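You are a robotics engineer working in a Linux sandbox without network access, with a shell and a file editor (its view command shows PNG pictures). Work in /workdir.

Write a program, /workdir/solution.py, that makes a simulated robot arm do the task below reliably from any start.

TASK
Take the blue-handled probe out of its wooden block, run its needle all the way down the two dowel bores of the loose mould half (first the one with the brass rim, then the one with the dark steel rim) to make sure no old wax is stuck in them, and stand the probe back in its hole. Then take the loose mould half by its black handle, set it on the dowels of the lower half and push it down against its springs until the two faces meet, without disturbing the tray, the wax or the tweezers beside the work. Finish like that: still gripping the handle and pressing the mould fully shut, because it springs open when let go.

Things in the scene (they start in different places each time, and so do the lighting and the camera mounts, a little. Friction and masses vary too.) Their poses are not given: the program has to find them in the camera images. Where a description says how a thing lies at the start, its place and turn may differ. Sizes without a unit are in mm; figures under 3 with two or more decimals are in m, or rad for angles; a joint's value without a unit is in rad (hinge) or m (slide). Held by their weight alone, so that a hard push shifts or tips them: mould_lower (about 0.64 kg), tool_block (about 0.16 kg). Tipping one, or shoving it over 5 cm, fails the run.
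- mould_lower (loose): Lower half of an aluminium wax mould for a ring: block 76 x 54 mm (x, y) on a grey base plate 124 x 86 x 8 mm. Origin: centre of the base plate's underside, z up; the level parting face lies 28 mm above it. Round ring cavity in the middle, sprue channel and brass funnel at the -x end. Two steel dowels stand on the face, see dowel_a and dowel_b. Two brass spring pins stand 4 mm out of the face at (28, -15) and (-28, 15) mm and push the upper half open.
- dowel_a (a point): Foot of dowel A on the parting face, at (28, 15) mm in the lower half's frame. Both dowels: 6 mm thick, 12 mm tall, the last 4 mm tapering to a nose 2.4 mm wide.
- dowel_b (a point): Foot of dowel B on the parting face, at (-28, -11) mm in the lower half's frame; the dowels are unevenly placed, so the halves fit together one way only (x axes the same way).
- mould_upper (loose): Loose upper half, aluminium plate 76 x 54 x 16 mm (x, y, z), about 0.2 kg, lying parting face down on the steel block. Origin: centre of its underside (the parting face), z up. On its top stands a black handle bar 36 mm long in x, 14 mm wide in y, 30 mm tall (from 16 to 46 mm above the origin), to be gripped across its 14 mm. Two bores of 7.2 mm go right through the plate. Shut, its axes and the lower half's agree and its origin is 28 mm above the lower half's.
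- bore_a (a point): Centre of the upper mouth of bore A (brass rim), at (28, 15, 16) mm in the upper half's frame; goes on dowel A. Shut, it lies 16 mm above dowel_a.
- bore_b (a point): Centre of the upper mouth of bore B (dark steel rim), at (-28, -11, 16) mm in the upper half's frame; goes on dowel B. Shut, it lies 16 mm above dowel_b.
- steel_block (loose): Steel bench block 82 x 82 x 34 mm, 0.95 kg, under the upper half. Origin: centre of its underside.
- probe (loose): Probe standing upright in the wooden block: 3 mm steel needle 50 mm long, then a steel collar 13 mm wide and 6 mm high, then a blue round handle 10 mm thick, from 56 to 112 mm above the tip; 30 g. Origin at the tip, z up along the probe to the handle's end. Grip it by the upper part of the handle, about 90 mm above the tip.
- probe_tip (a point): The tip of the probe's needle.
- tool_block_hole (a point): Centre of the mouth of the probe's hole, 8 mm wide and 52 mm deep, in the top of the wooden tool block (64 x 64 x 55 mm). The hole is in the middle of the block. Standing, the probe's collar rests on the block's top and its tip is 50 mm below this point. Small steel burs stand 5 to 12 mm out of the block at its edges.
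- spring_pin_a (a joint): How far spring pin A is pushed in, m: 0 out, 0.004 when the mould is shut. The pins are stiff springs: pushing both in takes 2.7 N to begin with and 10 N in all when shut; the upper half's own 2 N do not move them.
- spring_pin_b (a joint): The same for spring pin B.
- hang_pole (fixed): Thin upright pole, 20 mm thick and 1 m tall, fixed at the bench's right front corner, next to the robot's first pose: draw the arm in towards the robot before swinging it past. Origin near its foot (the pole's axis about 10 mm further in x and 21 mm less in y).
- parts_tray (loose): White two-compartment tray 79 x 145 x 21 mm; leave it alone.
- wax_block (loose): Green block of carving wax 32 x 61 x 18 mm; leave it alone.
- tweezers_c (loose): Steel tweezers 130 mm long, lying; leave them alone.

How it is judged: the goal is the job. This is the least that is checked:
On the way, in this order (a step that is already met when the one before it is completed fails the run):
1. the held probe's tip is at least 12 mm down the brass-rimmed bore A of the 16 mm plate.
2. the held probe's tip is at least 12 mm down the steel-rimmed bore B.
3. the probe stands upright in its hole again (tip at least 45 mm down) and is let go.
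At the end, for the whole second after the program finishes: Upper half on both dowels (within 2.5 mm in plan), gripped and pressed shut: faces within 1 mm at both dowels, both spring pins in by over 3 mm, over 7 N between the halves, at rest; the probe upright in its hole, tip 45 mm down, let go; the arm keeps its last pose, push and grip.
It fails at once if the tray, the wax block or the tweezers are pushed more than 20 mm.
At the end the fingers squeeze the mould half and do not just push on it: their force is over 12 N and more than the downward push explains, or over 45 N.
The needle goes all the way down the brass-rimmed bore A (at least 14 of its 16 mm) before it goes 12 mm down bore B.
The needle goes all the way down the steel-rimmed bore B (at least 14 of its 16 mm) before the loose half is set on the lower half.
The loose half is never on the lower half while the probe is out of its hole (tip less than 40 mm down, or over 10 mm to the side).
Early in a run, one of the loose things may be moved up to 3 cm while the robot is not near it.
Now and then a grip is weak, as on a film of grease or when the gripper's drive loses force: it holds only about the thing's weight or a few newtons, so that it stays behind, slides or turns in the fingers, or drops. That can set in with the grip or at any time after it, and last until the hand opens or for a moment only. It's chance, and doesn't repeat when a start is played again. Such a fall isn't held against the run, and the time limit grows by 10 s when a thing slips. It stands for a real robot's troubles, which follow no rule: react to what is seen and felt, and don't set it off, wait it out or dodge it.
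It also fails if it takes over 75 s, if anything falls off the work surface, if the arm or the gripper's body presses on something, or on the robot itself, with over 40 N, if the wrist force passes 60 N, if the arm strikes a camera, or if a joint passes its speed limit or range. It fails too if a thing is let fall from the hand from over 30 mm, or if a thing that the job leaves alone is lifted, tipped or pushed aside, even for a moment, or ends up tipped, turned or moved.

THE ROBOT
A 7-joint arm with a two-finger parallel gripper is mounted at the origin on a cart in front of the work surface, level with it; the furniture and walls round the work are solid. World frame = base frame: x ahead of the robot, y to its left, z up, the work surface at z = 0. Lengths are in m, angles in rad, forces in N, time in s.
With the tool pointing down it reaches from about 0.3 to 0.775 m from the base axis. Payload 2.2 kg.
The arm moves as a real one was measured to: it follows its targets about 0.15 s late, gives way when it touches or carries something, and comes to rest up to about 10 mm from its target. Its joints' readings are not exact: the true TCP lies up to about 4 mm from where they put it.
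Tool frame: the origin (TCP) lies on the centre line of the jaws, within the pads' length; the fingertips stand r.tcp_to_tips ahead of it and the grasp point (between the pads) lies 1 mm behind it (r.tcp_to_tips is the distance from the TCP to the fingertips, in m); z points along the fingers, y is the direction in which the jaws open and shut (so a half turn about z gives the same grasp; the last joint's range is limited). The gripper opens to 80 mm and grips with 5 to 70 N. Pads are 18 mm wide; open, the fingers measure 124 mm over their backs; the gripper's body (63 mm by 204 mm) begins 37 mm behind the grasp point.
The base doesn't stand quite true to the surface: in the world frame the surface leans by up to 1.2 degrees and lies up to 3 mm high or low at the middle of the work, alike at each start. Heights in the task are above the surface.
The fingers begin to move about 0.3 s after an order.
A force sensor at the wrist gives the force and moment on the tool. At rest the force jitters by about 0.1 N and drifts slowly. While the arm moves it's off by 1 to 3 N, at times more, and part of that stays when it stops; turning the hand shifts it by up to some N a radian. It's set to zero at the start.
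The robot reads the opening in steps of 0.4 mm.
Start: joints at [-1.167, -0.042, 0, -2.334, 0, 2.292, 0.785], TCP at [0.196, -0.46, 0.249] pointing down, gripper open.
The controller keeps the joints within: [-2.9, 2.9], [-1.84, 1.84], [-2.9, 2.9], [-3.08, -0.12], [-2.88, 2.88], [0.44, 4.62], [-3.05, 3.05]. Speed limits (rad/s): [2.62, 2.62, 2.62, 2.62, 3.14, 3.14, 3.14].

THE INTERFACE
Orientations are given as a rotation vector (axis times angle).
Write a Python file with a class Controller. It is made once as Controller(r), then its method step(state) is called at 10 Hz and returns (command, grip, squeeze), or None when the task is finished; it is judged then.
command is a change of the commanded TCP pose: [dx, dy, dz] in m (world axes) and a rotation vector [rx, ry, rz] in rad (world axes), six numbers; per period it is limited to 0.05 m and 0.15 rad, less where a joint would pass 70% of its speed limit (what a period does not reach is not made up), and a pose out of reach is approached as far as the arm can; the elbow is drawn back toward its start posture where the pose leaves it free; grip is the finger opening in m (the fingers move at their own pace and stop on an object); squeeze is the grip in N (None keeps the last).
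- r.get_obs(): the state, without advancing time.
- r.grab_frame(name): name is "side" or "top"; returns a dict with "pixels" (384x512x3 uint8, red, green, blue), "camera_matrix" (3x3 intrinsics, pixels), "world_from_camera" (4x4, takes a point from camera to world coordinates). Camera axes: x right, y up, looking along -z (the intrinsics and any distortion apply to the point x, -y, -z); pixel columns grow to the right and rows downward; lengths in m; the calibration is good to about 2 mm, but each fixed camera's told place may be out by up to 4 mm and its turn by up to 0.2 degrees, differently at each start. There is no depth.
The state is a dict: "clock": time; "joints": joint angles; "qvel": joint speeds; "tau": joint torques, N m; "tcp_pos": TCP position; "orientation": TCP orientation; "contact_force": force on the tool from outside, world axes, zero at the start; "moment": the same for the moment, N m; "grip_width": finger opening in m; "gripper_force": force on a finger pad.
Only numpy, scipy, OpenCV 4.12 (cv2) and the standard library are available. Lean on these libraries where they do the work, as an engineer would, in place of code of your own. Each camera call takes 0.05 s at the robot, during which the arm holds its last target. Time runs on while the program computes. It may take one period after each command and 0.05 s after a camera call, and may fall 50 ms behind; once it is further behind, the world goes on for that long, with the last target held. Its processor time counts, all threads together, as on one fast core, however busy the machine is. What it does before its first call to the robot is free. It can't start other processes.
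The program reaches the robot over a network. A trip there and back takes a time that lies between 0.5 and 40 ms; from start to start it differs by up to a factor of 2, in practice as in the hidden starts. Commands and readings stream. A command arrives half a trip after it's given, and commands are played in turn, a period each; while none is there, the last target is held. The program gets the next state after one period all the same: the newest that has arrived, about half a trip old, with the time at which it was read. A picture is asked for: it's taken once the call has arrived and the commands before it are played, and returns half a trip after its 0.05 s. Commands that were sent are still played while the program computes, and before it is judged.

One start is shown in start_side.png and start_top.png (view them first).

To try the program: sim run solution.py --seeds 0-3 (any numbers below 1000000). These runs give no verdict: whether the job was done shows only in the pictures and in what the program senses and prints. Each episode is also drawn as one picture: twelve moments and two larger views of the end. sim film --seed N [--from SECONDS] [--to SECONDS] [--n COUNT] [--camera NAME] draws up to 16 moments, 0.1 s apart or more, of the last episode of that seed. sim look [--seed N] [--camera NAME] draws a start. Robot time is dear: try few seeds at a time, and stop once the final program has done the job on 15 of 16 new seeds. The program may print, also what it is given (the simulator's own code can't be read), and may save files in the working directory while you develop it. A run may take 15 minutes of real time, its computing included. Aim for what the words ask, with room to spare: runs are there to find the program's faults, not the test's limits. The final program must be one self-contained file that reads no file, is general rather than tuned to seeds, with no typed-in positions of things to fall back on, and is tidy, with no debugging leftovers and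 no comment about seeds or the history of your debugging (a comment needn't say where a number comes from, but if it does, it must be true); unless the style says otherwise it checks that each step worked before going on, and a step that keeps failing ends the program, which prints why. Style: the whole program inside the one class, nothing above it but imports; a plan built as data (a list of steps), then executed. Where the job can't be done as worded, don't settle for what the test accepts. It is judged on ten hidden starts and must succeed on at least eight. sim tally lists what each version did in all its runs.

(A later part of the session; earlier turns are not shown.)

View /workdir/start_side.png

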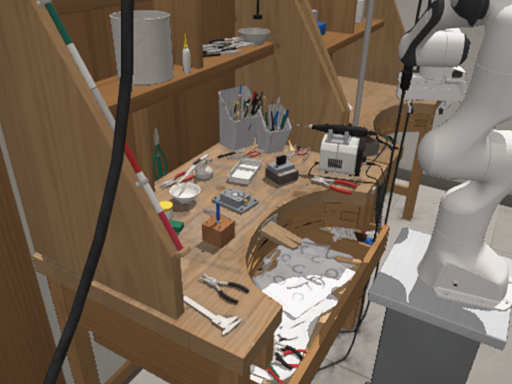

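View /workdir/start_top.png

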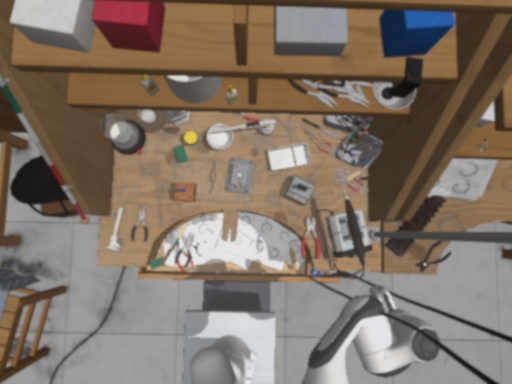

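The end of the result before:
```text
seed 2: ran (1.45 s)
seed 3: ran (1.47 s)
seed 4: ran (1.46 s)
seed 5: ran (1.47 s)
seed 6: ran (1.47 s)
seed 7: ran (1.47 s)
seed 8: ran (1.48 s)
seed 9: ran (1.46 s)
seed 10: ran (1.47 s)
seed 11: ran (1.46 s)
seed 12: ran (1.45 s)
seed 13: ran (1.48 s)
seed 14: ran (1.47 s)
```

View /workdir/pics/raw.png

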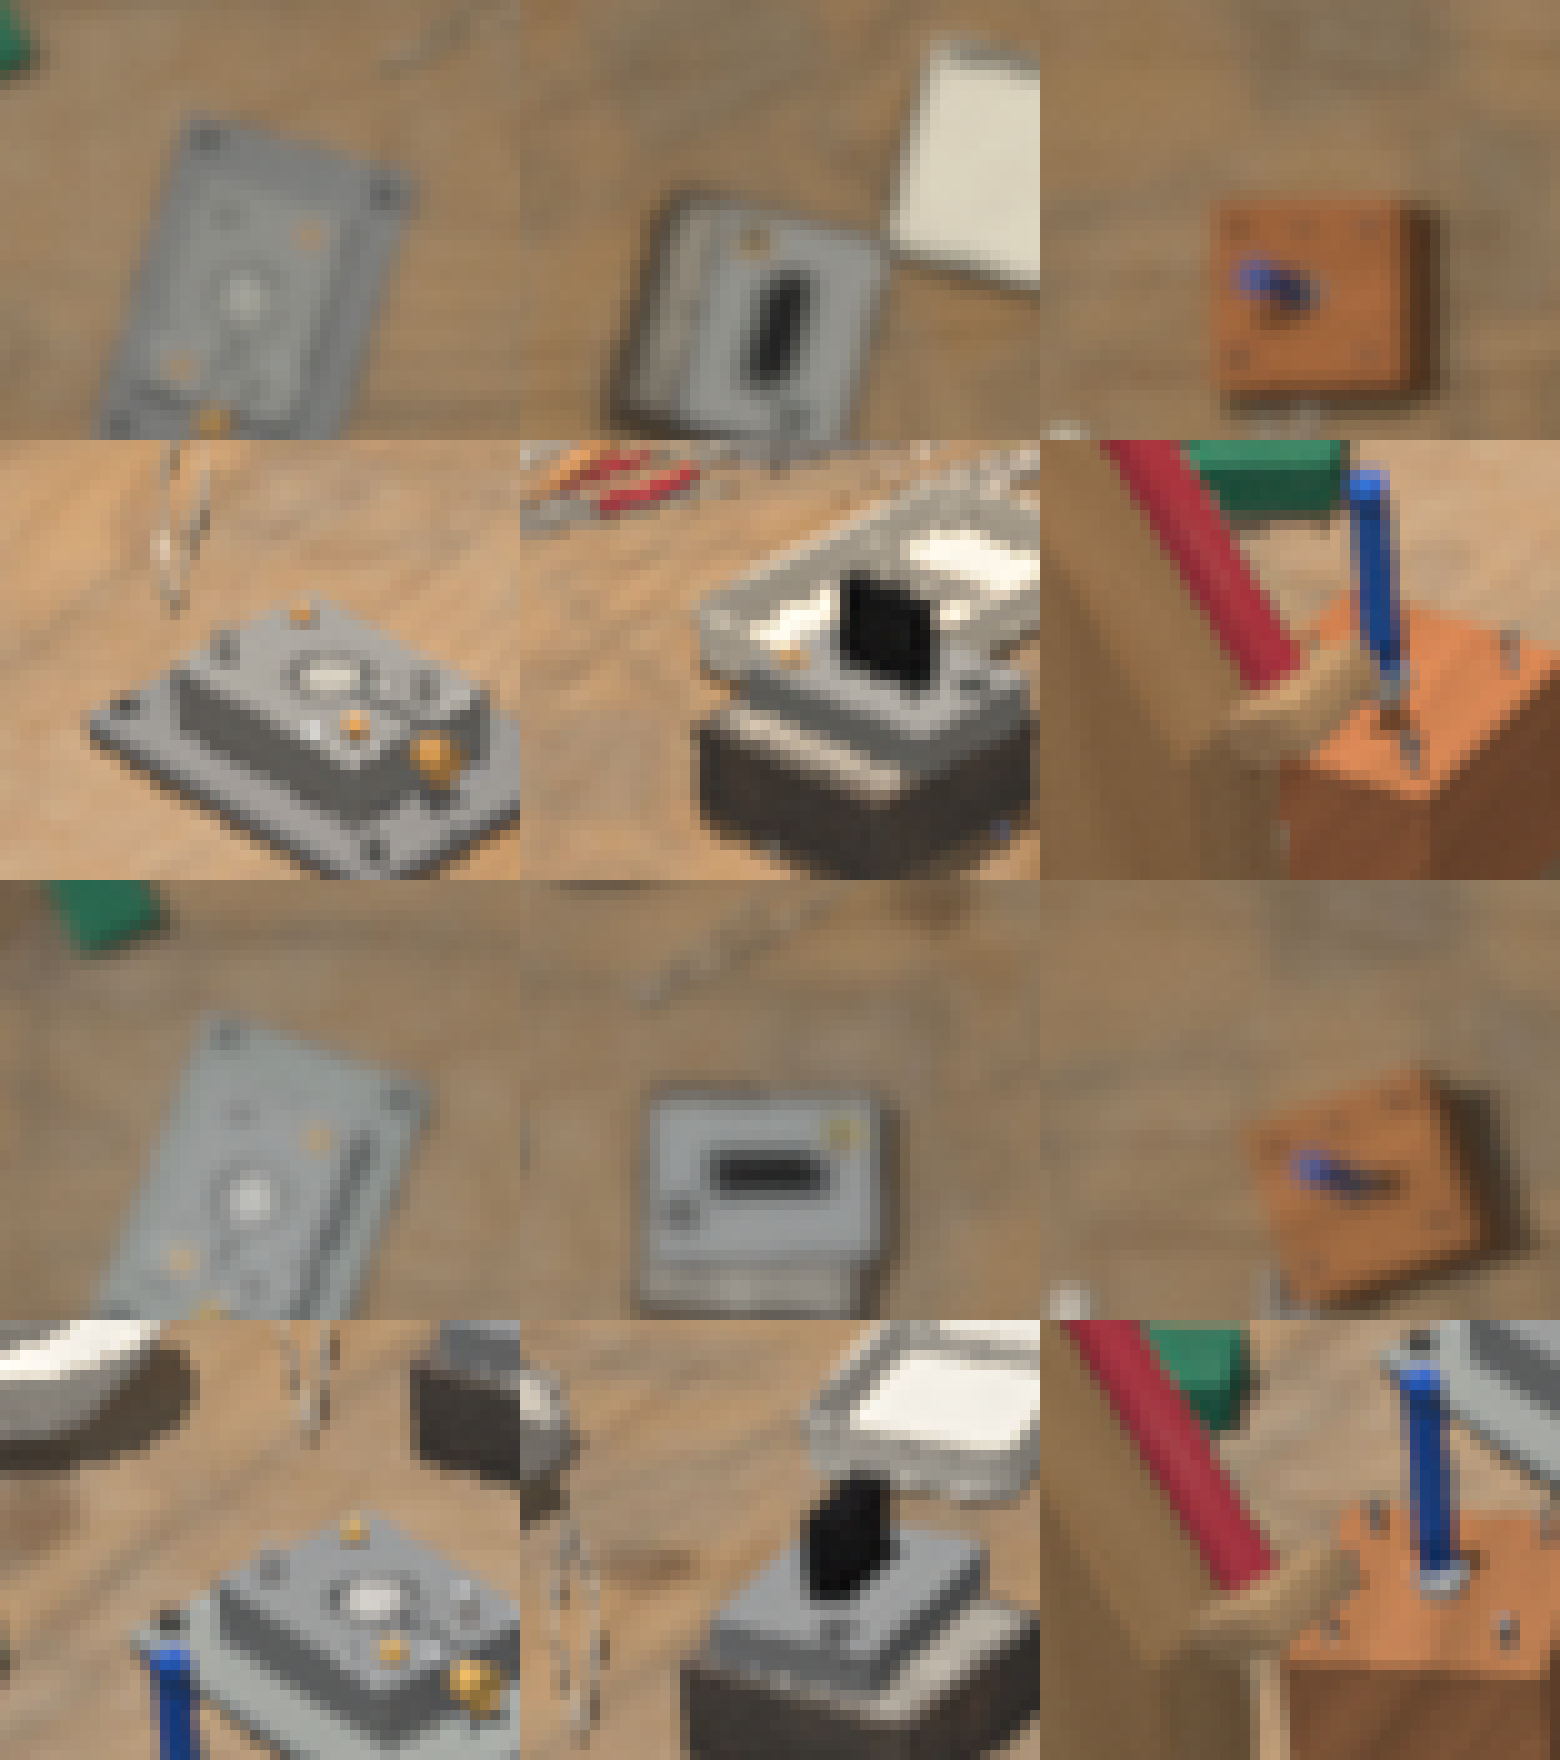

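```bash
cd /workdir; cat > dev/vis.py <<'E'
import cv2, numpy as np
from scipy.spatial.transform import Rotation as Rot
cv2.setNumThreads(1)
class V:
    BLUR={'top':.9,'side':.55}
    SUB=5
    @staticmethod
    def box(lx,ly,z0,z1):
        ring=np.array([[1,1],[-1,1],[-1,-1],[1,-1]])*[lx/2,ly/2]
        lo,hi=(np.c_[ring,[z]*4]/1e3 for z in(z0,z1))
        return [np.array([lo[i],lo[(i+1)%4],hi[(i+1)%4],hi[i]]) for i in range(4)]+[hi]
    @staticmethod
    def rod(x,y,d,*zs):
        a=np.arange(12)*np.pi/6
        return [np.vstack([np.c_[x+.51*d*np.cos(a),y+.51*d*np.sin(a),[z]*12] for z in zs])/1e3]
    def __init__(s):
        b,r=s.box,s.rod
        s.models=dict(
          lower=b(124,86,0,8)+sum((r(x,y,9,8,10) for x in(-53,53) for y in(-34,34)),[])+b(76,54,8,28)+r(0,0,25,28)+r(0,0,15,28)
               +r(28,15,6,28,38)+r(-28,-11,6,28,38)+r(28,-15,7,28,32)+r(-28,15,7,28,32)+r(-45,0,12,22,32),
          steel=b(82,82,0,34),
          upper=b(76,54,0,16)+r(28,15,12,16)+r(28,15,7.2,16)+r(-28,-11,12,16)+r(-28,-11,7.2,16)+b(36,14,16,46),
          block=b(64,64,0,55),
          probe=r(0,0,3,0,50)+r(0,0,13,50,56)+r(0,0,10,56,112),
          head=r(0,0,13,50,56)+r(0,0,10,56,112)+r(0,0,10,112))
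    @staticmethod
    def project(f,P):
        T=f['world_from_camera'];q=((P-T[:3,3])@T[:3,:3]*[1,-1,-1])@f['camera_matrix'].T
        return q[...,:2]/q[...,2:]
    @staticmethod
    def pose(x,y,z,yaw):
        c,s=np.cos(yaw),np.sin(yaw)
        return np.array([[c,-s,0,x],[s,c,0,y],[0,0,1,z],[0,0,0,1]])
    def paint(s,f,parts,roi):
        x0,y0,w,h=roi;S=s.SUB
        lab=np.zeros((h*S,w*S),np.uint8);k=0
        for name,T in parts:
            faces=s.models[name]
            uv=s.project(f,np.vstack(faces)@T[:3,:3].T+T[:3,3])
            uv=np.rint(((uv-[x0,y0]+s.C)*S-.5)*16).astype(np.int32);i=0
            for face in faces:
                q=uv[i:i+len(face)];i+=len(face);k+=1
                if len(q)>4:q=cv2.convexHull(q)
                elif cv2.contourArea(q,True)>=0:continue
                cv2.fillConvexPoly(lab,q,k,cv2.LINE_8,4)
        return lab,k+1
    C=.5
    def fit(s,f,cam,place,p,steps,iters=8,dbg=None):
        p=np.array(p,float);S=s.SUB
        uv=np.vstack([s.project(f,np.vstack(s.models[n])@T[:3,:3].T+T[:3,3]) for n,T in place(p)])
        x0,y0=np.maximum(uv.min(0).astype(int)-6,0);x1,y1=np.minimum(uv.max(0).astype(int)+8,(512,384))
        roi=x0,y0,w,h=x0,y0,x1-x0,y1-y0
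        img=f['pixels'][y0:y1,x0:x1].astype(np.float32)
        blur=lambda a,sg=s.BLUR[cam]:cv2.GaussianBlur(a,(0,0),sg)
        cell=(np.arange(h*S)[:,None]//S*w+np.arange(w*S)//S)
        mix=np.array([[.33,.33,.33],[1,0,-1],[-.7,1.4,-.7]],np.float32).T
        img=img@mix
        wt=np.ones((h,w),np.float32)
        for it in range(iters):
            lab,n=s.paint(f,place(p),roi)
            cover=blur((np.bincount((cell*n+lab).ravel(),minlength=h*w*n)/S**2).reshape(h,w,n).astype(np.float32))
            out=(cover[...,0]>.96).astype(np.float32)
            back=(blur(img*out[...,None],1.)+1e-3*blur(img*out[...,None],4))/(blur(out,1.)+1e-3*blur(out,4)+1e-12)[...,None]
            A=cover[...,1:].reshape(-1,n-1);B=(img-cover[...,:1]*back).reshape(-1,3)
            Aw=A*wt.reshape(-1,1);mean=img[cover[...,0]<.5].mean(0)
            col=np.linalg.solve(Aw.T@A+.01*np.eye(n-1),Aw.T@B+.01*mean)
            lut=np.vstack([[0,0,0,1],np.c_[col,np.zeros(n-1)]]).astype(np.float32)
            def draw(lab):
                a=blur(cv2.resize(lut.take(lab,0),(w,h),interpolation=cv2.INTER_AREA))
                return a[...,:3]+a[...,3:]*back
            hp=lambda a:a-.8*blur(a,2.)
            syn=draw(lab);res=hp(img-syn)
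            wt=1/(1+(res**2).sum(2)/8**2)*(1-out)
            J=np.stack([hp(draw(s.paint(f,place(p+d),roi)[0])-draw(s.paint(f,place(p-d),roi)[0]))/2 for d in np.diag(steps)],-1)
            Jw=(J*wt[...,None,None]).reshape(-1,len(p));H=Jw.T@J.reshape(-1,len(p))
            d=np.linalg.solve(H+20*np.eye(len(p)),Jw.T@res.ravel())
            p+=np.clip(1.5*d,-3,3)*steps
            if abs(d).max()<.04:break
        m=out==0
        score=1-(res[m]**2).sum()/((hp(img)[m]-hp(img)[m].mean(0))**2).sum()
        if dbg is not None:dbg.append(np.hstack([img,syn,(img-syn)*2+np.float32([128]*3)@mix])@np.linalg.inv(mix))
        return p,score,col,it
    def search(s,f,kind):
        z={'lower':.012,'upper':.052,'block':.055}[kind];res=.003
        xs=np.arange(.40,.84,res);ys=np.arange(-.42,.46,res)
        X,Y=np.meshgrid(xs,ys,indexing='ij')
        uv=s.project(f,np.dstack([X,Y,X*0+z])).astype(np.float32)
        im=cv2.remap(f['pixels'],uv,None,cv2.INTER_LINEAR).astype(np.float32)+5
        lum=np.log(im.mean(2));warm=np.log(im[...,0]/im[...,2]);red=np.log(im[...,0]/im[...,1])
        u,v=np.meshgrid(*[np.arange(-27,28)*res*1e3]*2,indexing='ij')
        best=np.full(X.shape,-9.);arg=best*0
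        warm=np.minimum(warm,np.median(warm)) if kind!='block' else warm
        for yaw in np.radians(np.arange(0,90 if kind=='block' else 180,7.5)):
            a,b=u*np.cos(yaw)+v*np.sin(yaw),v*np.cos(yaw)-u*np.sin(yaw)
            rect=lambda lx,ly:np.clip(np.minimum(lx/2-abs(a),ly/2-abs(b))/3+.5,0,1).astype(np.float32)
            def mean(im,k):return cv2.filter2D(im,-1,k/k.sum())
            if kind=='lower':
                sc=mean(warm,rect(140,102)-rect(124,86))-mean(warm,rect(124,86)-rect(100,62))-mean(warm,rect(124,86))-.5*abs(mean(lum,rect(30,30))-mean(lum,rect(124,86)))
            elif kind=='upper':
                sc=.5*(mean(lum,rect(64,44)-rect(46,24))-mean(lum,rect(36,14)))-2*mean(warm,rect(76,54))
            else:
                sc=2*mean(red,rect(64,64))-mean(red,rect(80,80)-rect(64,64))
                sc=sc-mean(np.maximum(np.log(im[...,2]/im[...,1]),0),rect(64,64))*2
            arg[sc>best]=yaw;best=np.maximum(best,sc)
        out=[]
        for k in range(3):
            i=np.unravel_index(best.argmax(),best.shape);out.append((X[i],Y[i],arg[i],best[i]))
            best[np.hypot(X-X[i],Y-Y[i])<.05]=-9
        return out
E
cat > dev/t1.py <<'E'
from vis import *
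import pickle,time
np.set_printoptions(precision=3,suppress=True,linewidth=200)
v=V()
for k in range(15):
    d=pickle.load(open(f'data/g{k}.pkl','rb'));f=d['top'][0]
    for kind in('lower','upper','block'):
        t=time.process_time();c=v.search(f,kind);print(k,kind,np.array(c).ravel(),round(time.process_time()-t,3))
E
python3 dev/t1.py
```

```text
0 lower [ 0.574  0.09   2.88   0.182  0.451 -0.075  1.309  0.031  0.409 -0.165  0.916  0.03 ] 0.381
0 upper [ 0.565 -0.165  2.88   0.298  0.43  -0.417  0.262  0.239  0.481 -0.405  0.     0.073] 0.234
0 block [ 0.832 -0.051  1.309  0.564  0.4   -0.267  0.785  0.514  0.547  0.297  0.     0.506] 0.123
1 lower [ 0.595  0.135  2.749  0.198  0.442 -0.057  3.011  0.075  0.412 -0.171  0.916  0.058] 0.37
1 upper [ 0.616 -0.012  1.571  0.373  0.445 -0.42   0.     0.321  0.496 -0.42   1.178  0.13 ] 0.217
1 block [ 0.4   -0.27   0.785  0.552  0.544  0.288  0.262  0.446  0.826 -0.051  1.309  0.369] 0.113
2 lower [ 0.601 -0.117  2.749  0.201  0.418 -0.165  1.047  0.076  0.442 -0.117  1.178  0.064] 0.367
2 upper [ 0.613  0.033  1.44   0.33   0.439 -0.42   0.     0.274  0.49  -0.42   1.571  0.121] 0.223
2 block [ 0.4   -0.27   0.785  0.579  0.55   0.249  0.131  0.453  0.826 -0.051  1.44   0.378] 0.12
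3 lower [ 0.562  0.063  0.131  0.173  0.439 -0.06   3.011  0.098  0.442 -0.12   1.178  0.072] 0.381
3 upper [ 0.46  -0.42   0.     0.387  0.661 -0.075  2.094  0.334  0.724 -0.42   1.571  0.148] 0.231
3 block [ 0.4   -0.276  0.785  0.541  0.832 -0.057  1.309  0.464  0.577  0.279  0.262  0.419] 0.118
4 lower [ 0.616 -0.096  0.     0.26   0.697 -0.237  1.571  0.2    0.46  -0.399  1.702  0.147] 0.368
4 upper [ 0.427 -0.42   0.     0.441  0.592  0.039  1.309  0.38   0.712 -0.411  1.178  0.316] 0.235
4 block [ 0.838 -0.054  0.     0.57   0.574  0.345  0.131  0.459  0.4   -0.267  0.785  0.455] 0.123
5 lower [ 0.715 -0.252  1.571  0.224  0.439 -0.057  3.011  0.214  0.622 -0.129  0.131  0.171] 0.394
5 upper [ 0.43  -0.42   0.     0.47   0.721 -0.42   1.571  0.35   0.481 -0.42   1.571  0.275] 0.236
5 block [ 0.4   -0.27   0.785  0.553  0.832 -0.054  1.309  0.532  0.616  0.336  1.44   0.485] 0.126
6 lower [ 0.598 -0.204  0.262  0.246  0.712 -0.183  1.833  0.141  0.442  0.096  1.833  0.107] 0.39
6 upper [ 0.592  0.036  0.785  0.319  0.433 -0.42   0.     0.25   0.724 -0.414  1.44   0.2  ] 0.244
6 block [ 0.4   -0.273  0.785  0.473  0.838 -0.057  0.785  0.429  0.547  0.201  1.047  0.414] 0.122
7 lower [ 0.574  0.057  0.262  0.24   0.727 -0.219  1.571  0.158  0.442 -0.057  3.011  0.147] 0.388
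7 upper [ 0.439 -0.42   0.     0.448  0.568 -0.159  1.963  0.365  0.721 -0.411  1.047  0.274] 0.239
7 block [ 0.4   -0.27   0.785  0.607  0.595  0.246  1.44   0.457  0.829 -0.051  1.309  0.44 ] 0.123
8 lower [ 0.67  -0.255  1.833  0.223  0.439 -0.057  3.011  0.211  0.463 -0.402  1.702  0.192] 0.396
8 upper [ 0.436 -0.42   0.     0.489  0.721 -0.417  1.44   0.376  0.487 -0.42   1.44   0.256] 0.233
8 block [ 0.4   -0.27   0.785  0.558  0.832 -0.054  1.309  0.553  0.568  0.204  0.     0.504] 0.123
9 lower [ 0.637 -0.12   0.131  0.199  0.697 -0.243  1.702  0.148  0.472 -0.399  1.702  0.11 ] 0.392
9 upper [ 0.436 -0.42   0.     0.42   0.628  0.09   0.393  0.274  0.724 -0.408  1.047  0.262] 0.241
9 block [ 0.4   -0.27   0.     0.604  0.544  0.231  1.309  0.462  0.823 -0.051  1.44   0.389] 0.121
10 lower [ 0.595  0.081  0.     0.149  0.439 -0.054  3.011  0.069  0.442 -0.108  1.178  0.041] 0.393
10 upper [ 0.43  -0.42   0.     0.285  0.61  -0.096  2.356  0.207  0.481 -0.42   1.571  0.138] 0.243
10 block [ 0.4   -0.27   0.785  0.488  0.832 -0.054  1.309  0.481  0.565  0.282  0.     0.448] 0.126
11 lower [ 0.598 -0.135  0.262  0.273  0.433 -0.06   3.011  0.08   0.424  0.081  0.     0.065] 0.395
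11 upper [ 0.544  0.132  1.833  0.417  0.436 -0.42   0.     0.315  0.487 -0.42   1.178  0.153] 0.241
11 block [ 0.838 -0.057  0.     0.586  0.634  0.219  0.     0.417  0.4   -0.27   0.785  0.412] 0.126
12 lower [ 0.616 -0.078  2.88   0.215  0.439 -0.054  3.011  0.125  0.688 -0.246  1.963  0.123] 0.403
12 upper [ 0.427 -0.42   0.     0.425  0.559 -0.225  2.225  0.345  0.478 -0.42   1.571  0.27 ] 0.241
12 block [ 0.4   -0.267  0.785  0.528  0.832 -0.051  1.309  0.474  0.625  0.294  0.393  0.441] 0.126
13 lower [ 0.565  0.081  2.88   0.185  0.442 -0.057  3.011  0.096  0.43   0.078  0.     0.068] 0.388
13 upper [ 0.694 -0.06   0.785  0.306  0.433 -0.42   0.     0.268  0.484 -0.42   1.571  0.118] 0.229
13 block [ 0.4   -0.273  0.785  0.474  0.634  0.264  0.524  0.411  0.832 -0.054  1.047  0.405] 0.117
14 lower [ 0.595 -0.147  0.262  0.2    0.424  0.084  0.     0.054  0.412 -0.159  1.047  0.053] 0.382
14 upper [ 0.607  0.084  1.44   0.331  0.43  -0.42   0.     0.296  0.481 -0.42   1.571  0.158] 0.232
14 block [ 0.832 -0.051  1.309  0.55   0.4   -0.267  0.785  0.509  0.622  0.306  1.309  0.442] 0.117
```

```bash
cd /workdir; python3 - <<'E'
import re
s=open('dev/vis.py').read()
s=s.replace("xs=np.arange(.40,.84,res);ys=np.arange(-.42,.46,res)","xs=np.arange(.44,.81,res);ys=np.arange(-.38,.44,res)")
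s=s.replace("        out=[]\n","        out=[];best[(X<.49)|(np.hypot(X,Y)>.775)|(Y<-.33)]=-9\n")
s=s.replace("-.5*abs(mean(lum,rect(30,30))-mean(lum,rect(124,86)))","-.5*np.maximum(mean(lum,rect(124,86))-np.median(lum)-.25,0)-.5*abs(mean(lum,rect(30,30))-mean(lum,rect(124,86)))")
open('dev/vis.py','w').write(s)
E
cat > dev/t2.py <<'E'
from vis import *
import pickle,time
np.set_printoptions(precision=2,suppress=True,linewidth=200)
v=V();P=v.pose
place=dict(lower=lambda p:[('lower',P(p[0],p[1],0,p[2]))],
 upper=lambda p:[('steel',P(p[3],p[4],0,p[5])),('upper',P(p[0],p[1],.034,p[2]))],
 block=lambda p:[('block',P(p[0],p[1],0,p[2])),('head',P(p[3],p[4],.005,0))])
st=dict(lower=[.001,.001,.02],upper=[.001,.001,.03]*2,block=[.001,.001,.03,.001,.001])
R={};ims={k:[] for k in st}
for k in range(15):
    d=pickle.load(open(f'data/g{k}.pkl','rb'));f=d['top'][0]
    for kind in st:
        x,y,a,_=v.search(f,kind)[0];t=time.process_time()
        if kind=='upper':c=[[x,y,b,x+o*np.sin(a),y-o*np.cos(a),a] for b in(a,a+np.pi) for o in(-.012,.012)]
        elif kind=='lower':c=[[x,y,b] for b in(a,a-np.pi)]
        else:c=[[x,y,a,x,y]]
        r=[v.fit(f,'top',place[kind],p,np.array(st[kind]),4) for p in c]
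        b=max(r,key=lambda a:a[1]);dbg=[]
        p,sc,col,it=v.fit(f,'top',place[kind],b[0],np.array(st[kind]),8,dbg);t=time.process_time()-t
        q,sq,_,it2=v.fit(d['side'][0],'side',place[kind],p,np.array(st[kind]),14,dbg)
        print(k,kind,np.array([a[1] for a in r]),np.array([sc,sq]),it,it2,p[:2]*1e3,round(np.degrees(p[2]),1),'d',(q-p)[:2]*1e3,round(np.degrees((q-p)[2]),2),(p[3:5]-p[:len(p[3:5])])*1e3,round(t,2))
        R[k,kind]=p,q,sc,sq
        ims[kind].append(np.hstack([cv2.resize(a,(450,150),interpolation=cv2.INTER_NEAREST) for a in dbg]))
pickle.dump(R,open('data/R.pkl','wb'))
for k,a in ims.items():
    a=a+[a[0]*0];cv2.imwrite(f'pics/fit_{k}.png',np.hstack([np.vstack(a[:8]),np.vstack(a[8:])]).clip(0,255)[...,::-1])
E
python3 dev/t2.py
```

View /workdir/pics/fit_upper.png

View /workdir/pics/fit_lower.png

```text
0 lower [0.75 0.9 ] [0.9  0.74] 0 5 [574.3   89.02] -17.1 d [ 0.97 -4.73] -0.17 [] 0.07
0 upper [0.79 0.8  0.82 0.82] [0.83 0.69] 7 11 [ 563.7  -164.01] 344.8 d [ 0.13 -3.02] -1.71 [1.97 5.84] 0.09
0 block [0.32] [0.47 0.31] 3 13 [546.13 311.02] 0.3 d [ 5.55 -6.85] 1.42 [ -2.71 -12.86] 0.02
1 lower [0.79 0.9 ] [0.9  0.63] 0 13 [595.77 135.84] -19.4 d [-10.78  10.82] -0.4 [] 0.05
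1 upper [0.74 0.73 0.78 0.77] [0.85 0.65] 7 13 [613.89 -12.74] 270.6 d [-8.39 10.  ] 6.73 [-3.89  3.4 ] 0.08
1 block [0.85] [0.87 0.69] 6 10 [545.37 292.02] 20.6 d [-8.27  8.33] 1.22 [0.83 0.91] 0.03
2 lower [0.57 0.73] [0.73 0.59] 0 13 [ 601.39 -118.69] -20.2 d [-3.94 14.83] -0.24 [] 0.05
2 upper [0.61 0.7  0.63 0.7 ] [0.81 0.72] 7 11 [611.9   34.88] 259.1 d [-2.01  9.73] 2.04 [9.4  1.89] 0.09
2 block [0.87] [0.88 0.7 ] 2 13 [552.03 253.89] 10.3 d [0.13 6.8 ] 1.65 [ 0.96 -0.02] 0.02
3 lower [0.85 0.75] [0.86 0.75] 1 4 [560.73  63.37] 9.9 d [ 1.45 -0.28] -0.63 [] 0.03
3 upper [0.86 0.82 0.82 0.78] [0.89 0.77] 5 13 [659.39 -74.89] 118.3 d [ 1.31 -1.66] 0.47 [-0.95 -2.3 ] 0.09
3 block [0.93] [0.94 0.63] 4 6 [579.51 284.48] 13.5 d [ 2.98 -0.23] 1.14 [-0.35 -0.36] 0.02
4 lower [0.88 0.74] [0.88 0.43] 0 9 [615.54 -96.98] -1.1 d [0.06 9.38] -0.09 [] 0.02
4 upper [0.83 0.79 0.79 0.74] [0.89 0.73] 6 13 [591.13  39.45] 73.4 d [0.91 6.6 ] 2.04 [-1.56  1.9 ] 0.09
4 block [0.21] [0.6  0.18] 3 13 [573.88 360.35] 13.2 d [-2.9   6.35] 6.1 [ -4.03 -15.53] 0.02
5 lower [0.46 0.45] [0.4  0.03] 6 13 [ 716.36 -253.37] 90.0 d [ 2.71 -0.9 ] 2.26 [] 0.04
5 upper [0.86 0.81 0.84 0.78] [0.87 0.78] 7 6 [589.7  132.69] 59.3 d [1.57 0.5 ] -0.32 [-4.48  2.62] 0.1
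5 block [0.21] [0.54 0.56] 7 13 [619.11 349.59] 90.0 d [-11.46   4.42] -8.45 [ -7.82 -16.68] 0.03
6 lower [0.91 0.81] [0.91 0.75] 2 6 [ 597.31 -205.23] 15.9 d [-3.54  6.93] -0.58 [] 0.06
6 upper [0.8  0.8  0.84 0.83] [0.88 0.82] 7 13 [592.79  36.27] 222.4 d [0.47 2.84] 0.65 [-4.37  6.86] 0.1
6 block [0.92] [0.92 0.76] 0 5 [548.09 203.67] 61.6 d [1.37 1.76] -0.69 [0.04 0.09] 0.01
7 lower [0.89 0.75] [0.87 0.75] 1 4 [573.2   56.07] 13.3 d [-1.6   2.97] -0.21 [] 0.06
7 upper [0.79 0.76 0.83 0.8 ] [0.87 0.82] 4 11 [ 567.01 -158.81] 289.8 d [-2.24  4.62] 0.35 [-2.87 -0.33] 0.09
7 block [0.94] [0.94 0.67] 0 8 [595.35 250.95] 82.1 d [0.67 0.63] -0.05 [-0.11 -0.6 ] 0.01
8 lower [0.59 0.59] [0.5 0.2] 7 13 [ 674.17 -255.65] 107.1 d [-0.58 -3.91] 0.95 [] 0.09
8 upper [0.7  0.74 0.71 0.75] [0.83 0.78] 7 13 [673.98 -94.62] 301.3 d [-0.34 -7.88] -1.0 [ 1.92 -1.85] 0.1
8 block [0.89] [0.9  0.73] 2 6 [568.32 206.76] -3.5 d [ 2.59 -7.56] 0.2 [-0.08  0.34] 0.02
9 lower [0.88 0.72] [ 0.88 -0.41] 1 13 [ 637.07 -119.25] 10.9 d [-0.78  3.66] -0.1 [] 0.03
9 upper [0.5  0.49 0.52 0.51] [0.53 0.15] 7 13 [626.12  88.65] 203.2 d [-2.83  4.87] 3.06 [-0.91  1.99] 0.09
9 block [0.91] [0.92 0.73] 5 13 [543.99 233.96] 79.1 d [-7.3  10.04] 0.01 [ 0.99 -0.41] 0.03
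10 lower [0.89 0.7 ] [0.89 0.7 ] 2 7 [595.62  82.22] -0.7 d [-3.75  8.87] -0.84 [] 0.03
10 upper [0.75 0.78 0.79 0.83] [0.83 0.52] 7 13 [608.29 -95.94] 311.0 d [-3.52 10.19] -2.99 [6.9  5.59] 0.1
10 block [0.92] [0.93 0.67] 3 4 [566.58 285.38] 1.9 d [-1.98  4.02] 0.07 [-0.37 -1.6 ] 0.02
11 lower [0.32 0.1 ] [0.41 0.14] 1 11 [ 598.44 -133.62] 16.0 d [ 1.13 -0.6 ] 2.97 [] 0.06
11 upper [0.61 0.63 0.63 0.64] [0.69 0.07] 5 13 [542.39 129.39] 288.9 d [-2.85 -0.44] 2.51 [9.63 3.95] 0.09
11 block [0.85] [0.87 0.06] 3 13 [638.82 224.97] -2.9 d [ 0.75 -0.37] -8.43 [ 0.43 -1.02] 0.02
12 lower [0.76 0.89] [0.89 0.8 ] 0 12 [616.51 -76.85] -14.8 d [-0.37  4.24] -0.29 [] 0.05
12 upper [0.86 0.85 0.9  0.89] [0.9 0.7] 3 13 [ 556.96 -224.33] 302.5 d [0.55 4.72] -1.92 [-6.7  -3.03] 0.09
12 block [0.92] [0.92 0.27] 1 10 [628.69 298.62] 23.1 d [-0.18 -0.81] 1.34 [-0.53 -1.02] 0.02
13 lower [0.74 0.87] [0.88 0.77] 2 6 [565.06  81.8 ] -17.1 d [-5.53  1.17] -0.37 [] 0.06
13 upper [0.77 0.83 0.79 0.85] [0.87 0.82] 7 13 [691.82 -59.96] 230.9 d [-5.11  3.42] -1.78 [ 7.26 -4.47] 0.11
13 block [0.94] [0.94 0.41] 1 11 [634.29 265.8 ] 25.5 d [-4.26 -1.77] 0.48 [-0.38 -1.36] 0.02
14 lower [0.89 0.74] [0.89 0.74] 0 5 [ 596.45 -146.79] 14.5 d [1.05 4.69] -0.3 [] 0.05
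14 upper [0.62 0.7  0.66 0.74] [0.73 0.74] 7 13 [604.07  82.96] 259.9 d [4.38 0.35] 0.86 [9.29 1.63] 0.09
14 block [0.35] [0.19 0.16] 7 13 [626.1  320.18] 75.1 d [ 3.64 -2.18] -16.28 [ -7.33 -11.83] 0.03
[ WARN:0@15.576] global loadsave.cpp:1063 imwrite_ Unsupported depth image for selected encoder is fallbacked to CV_8U.
```

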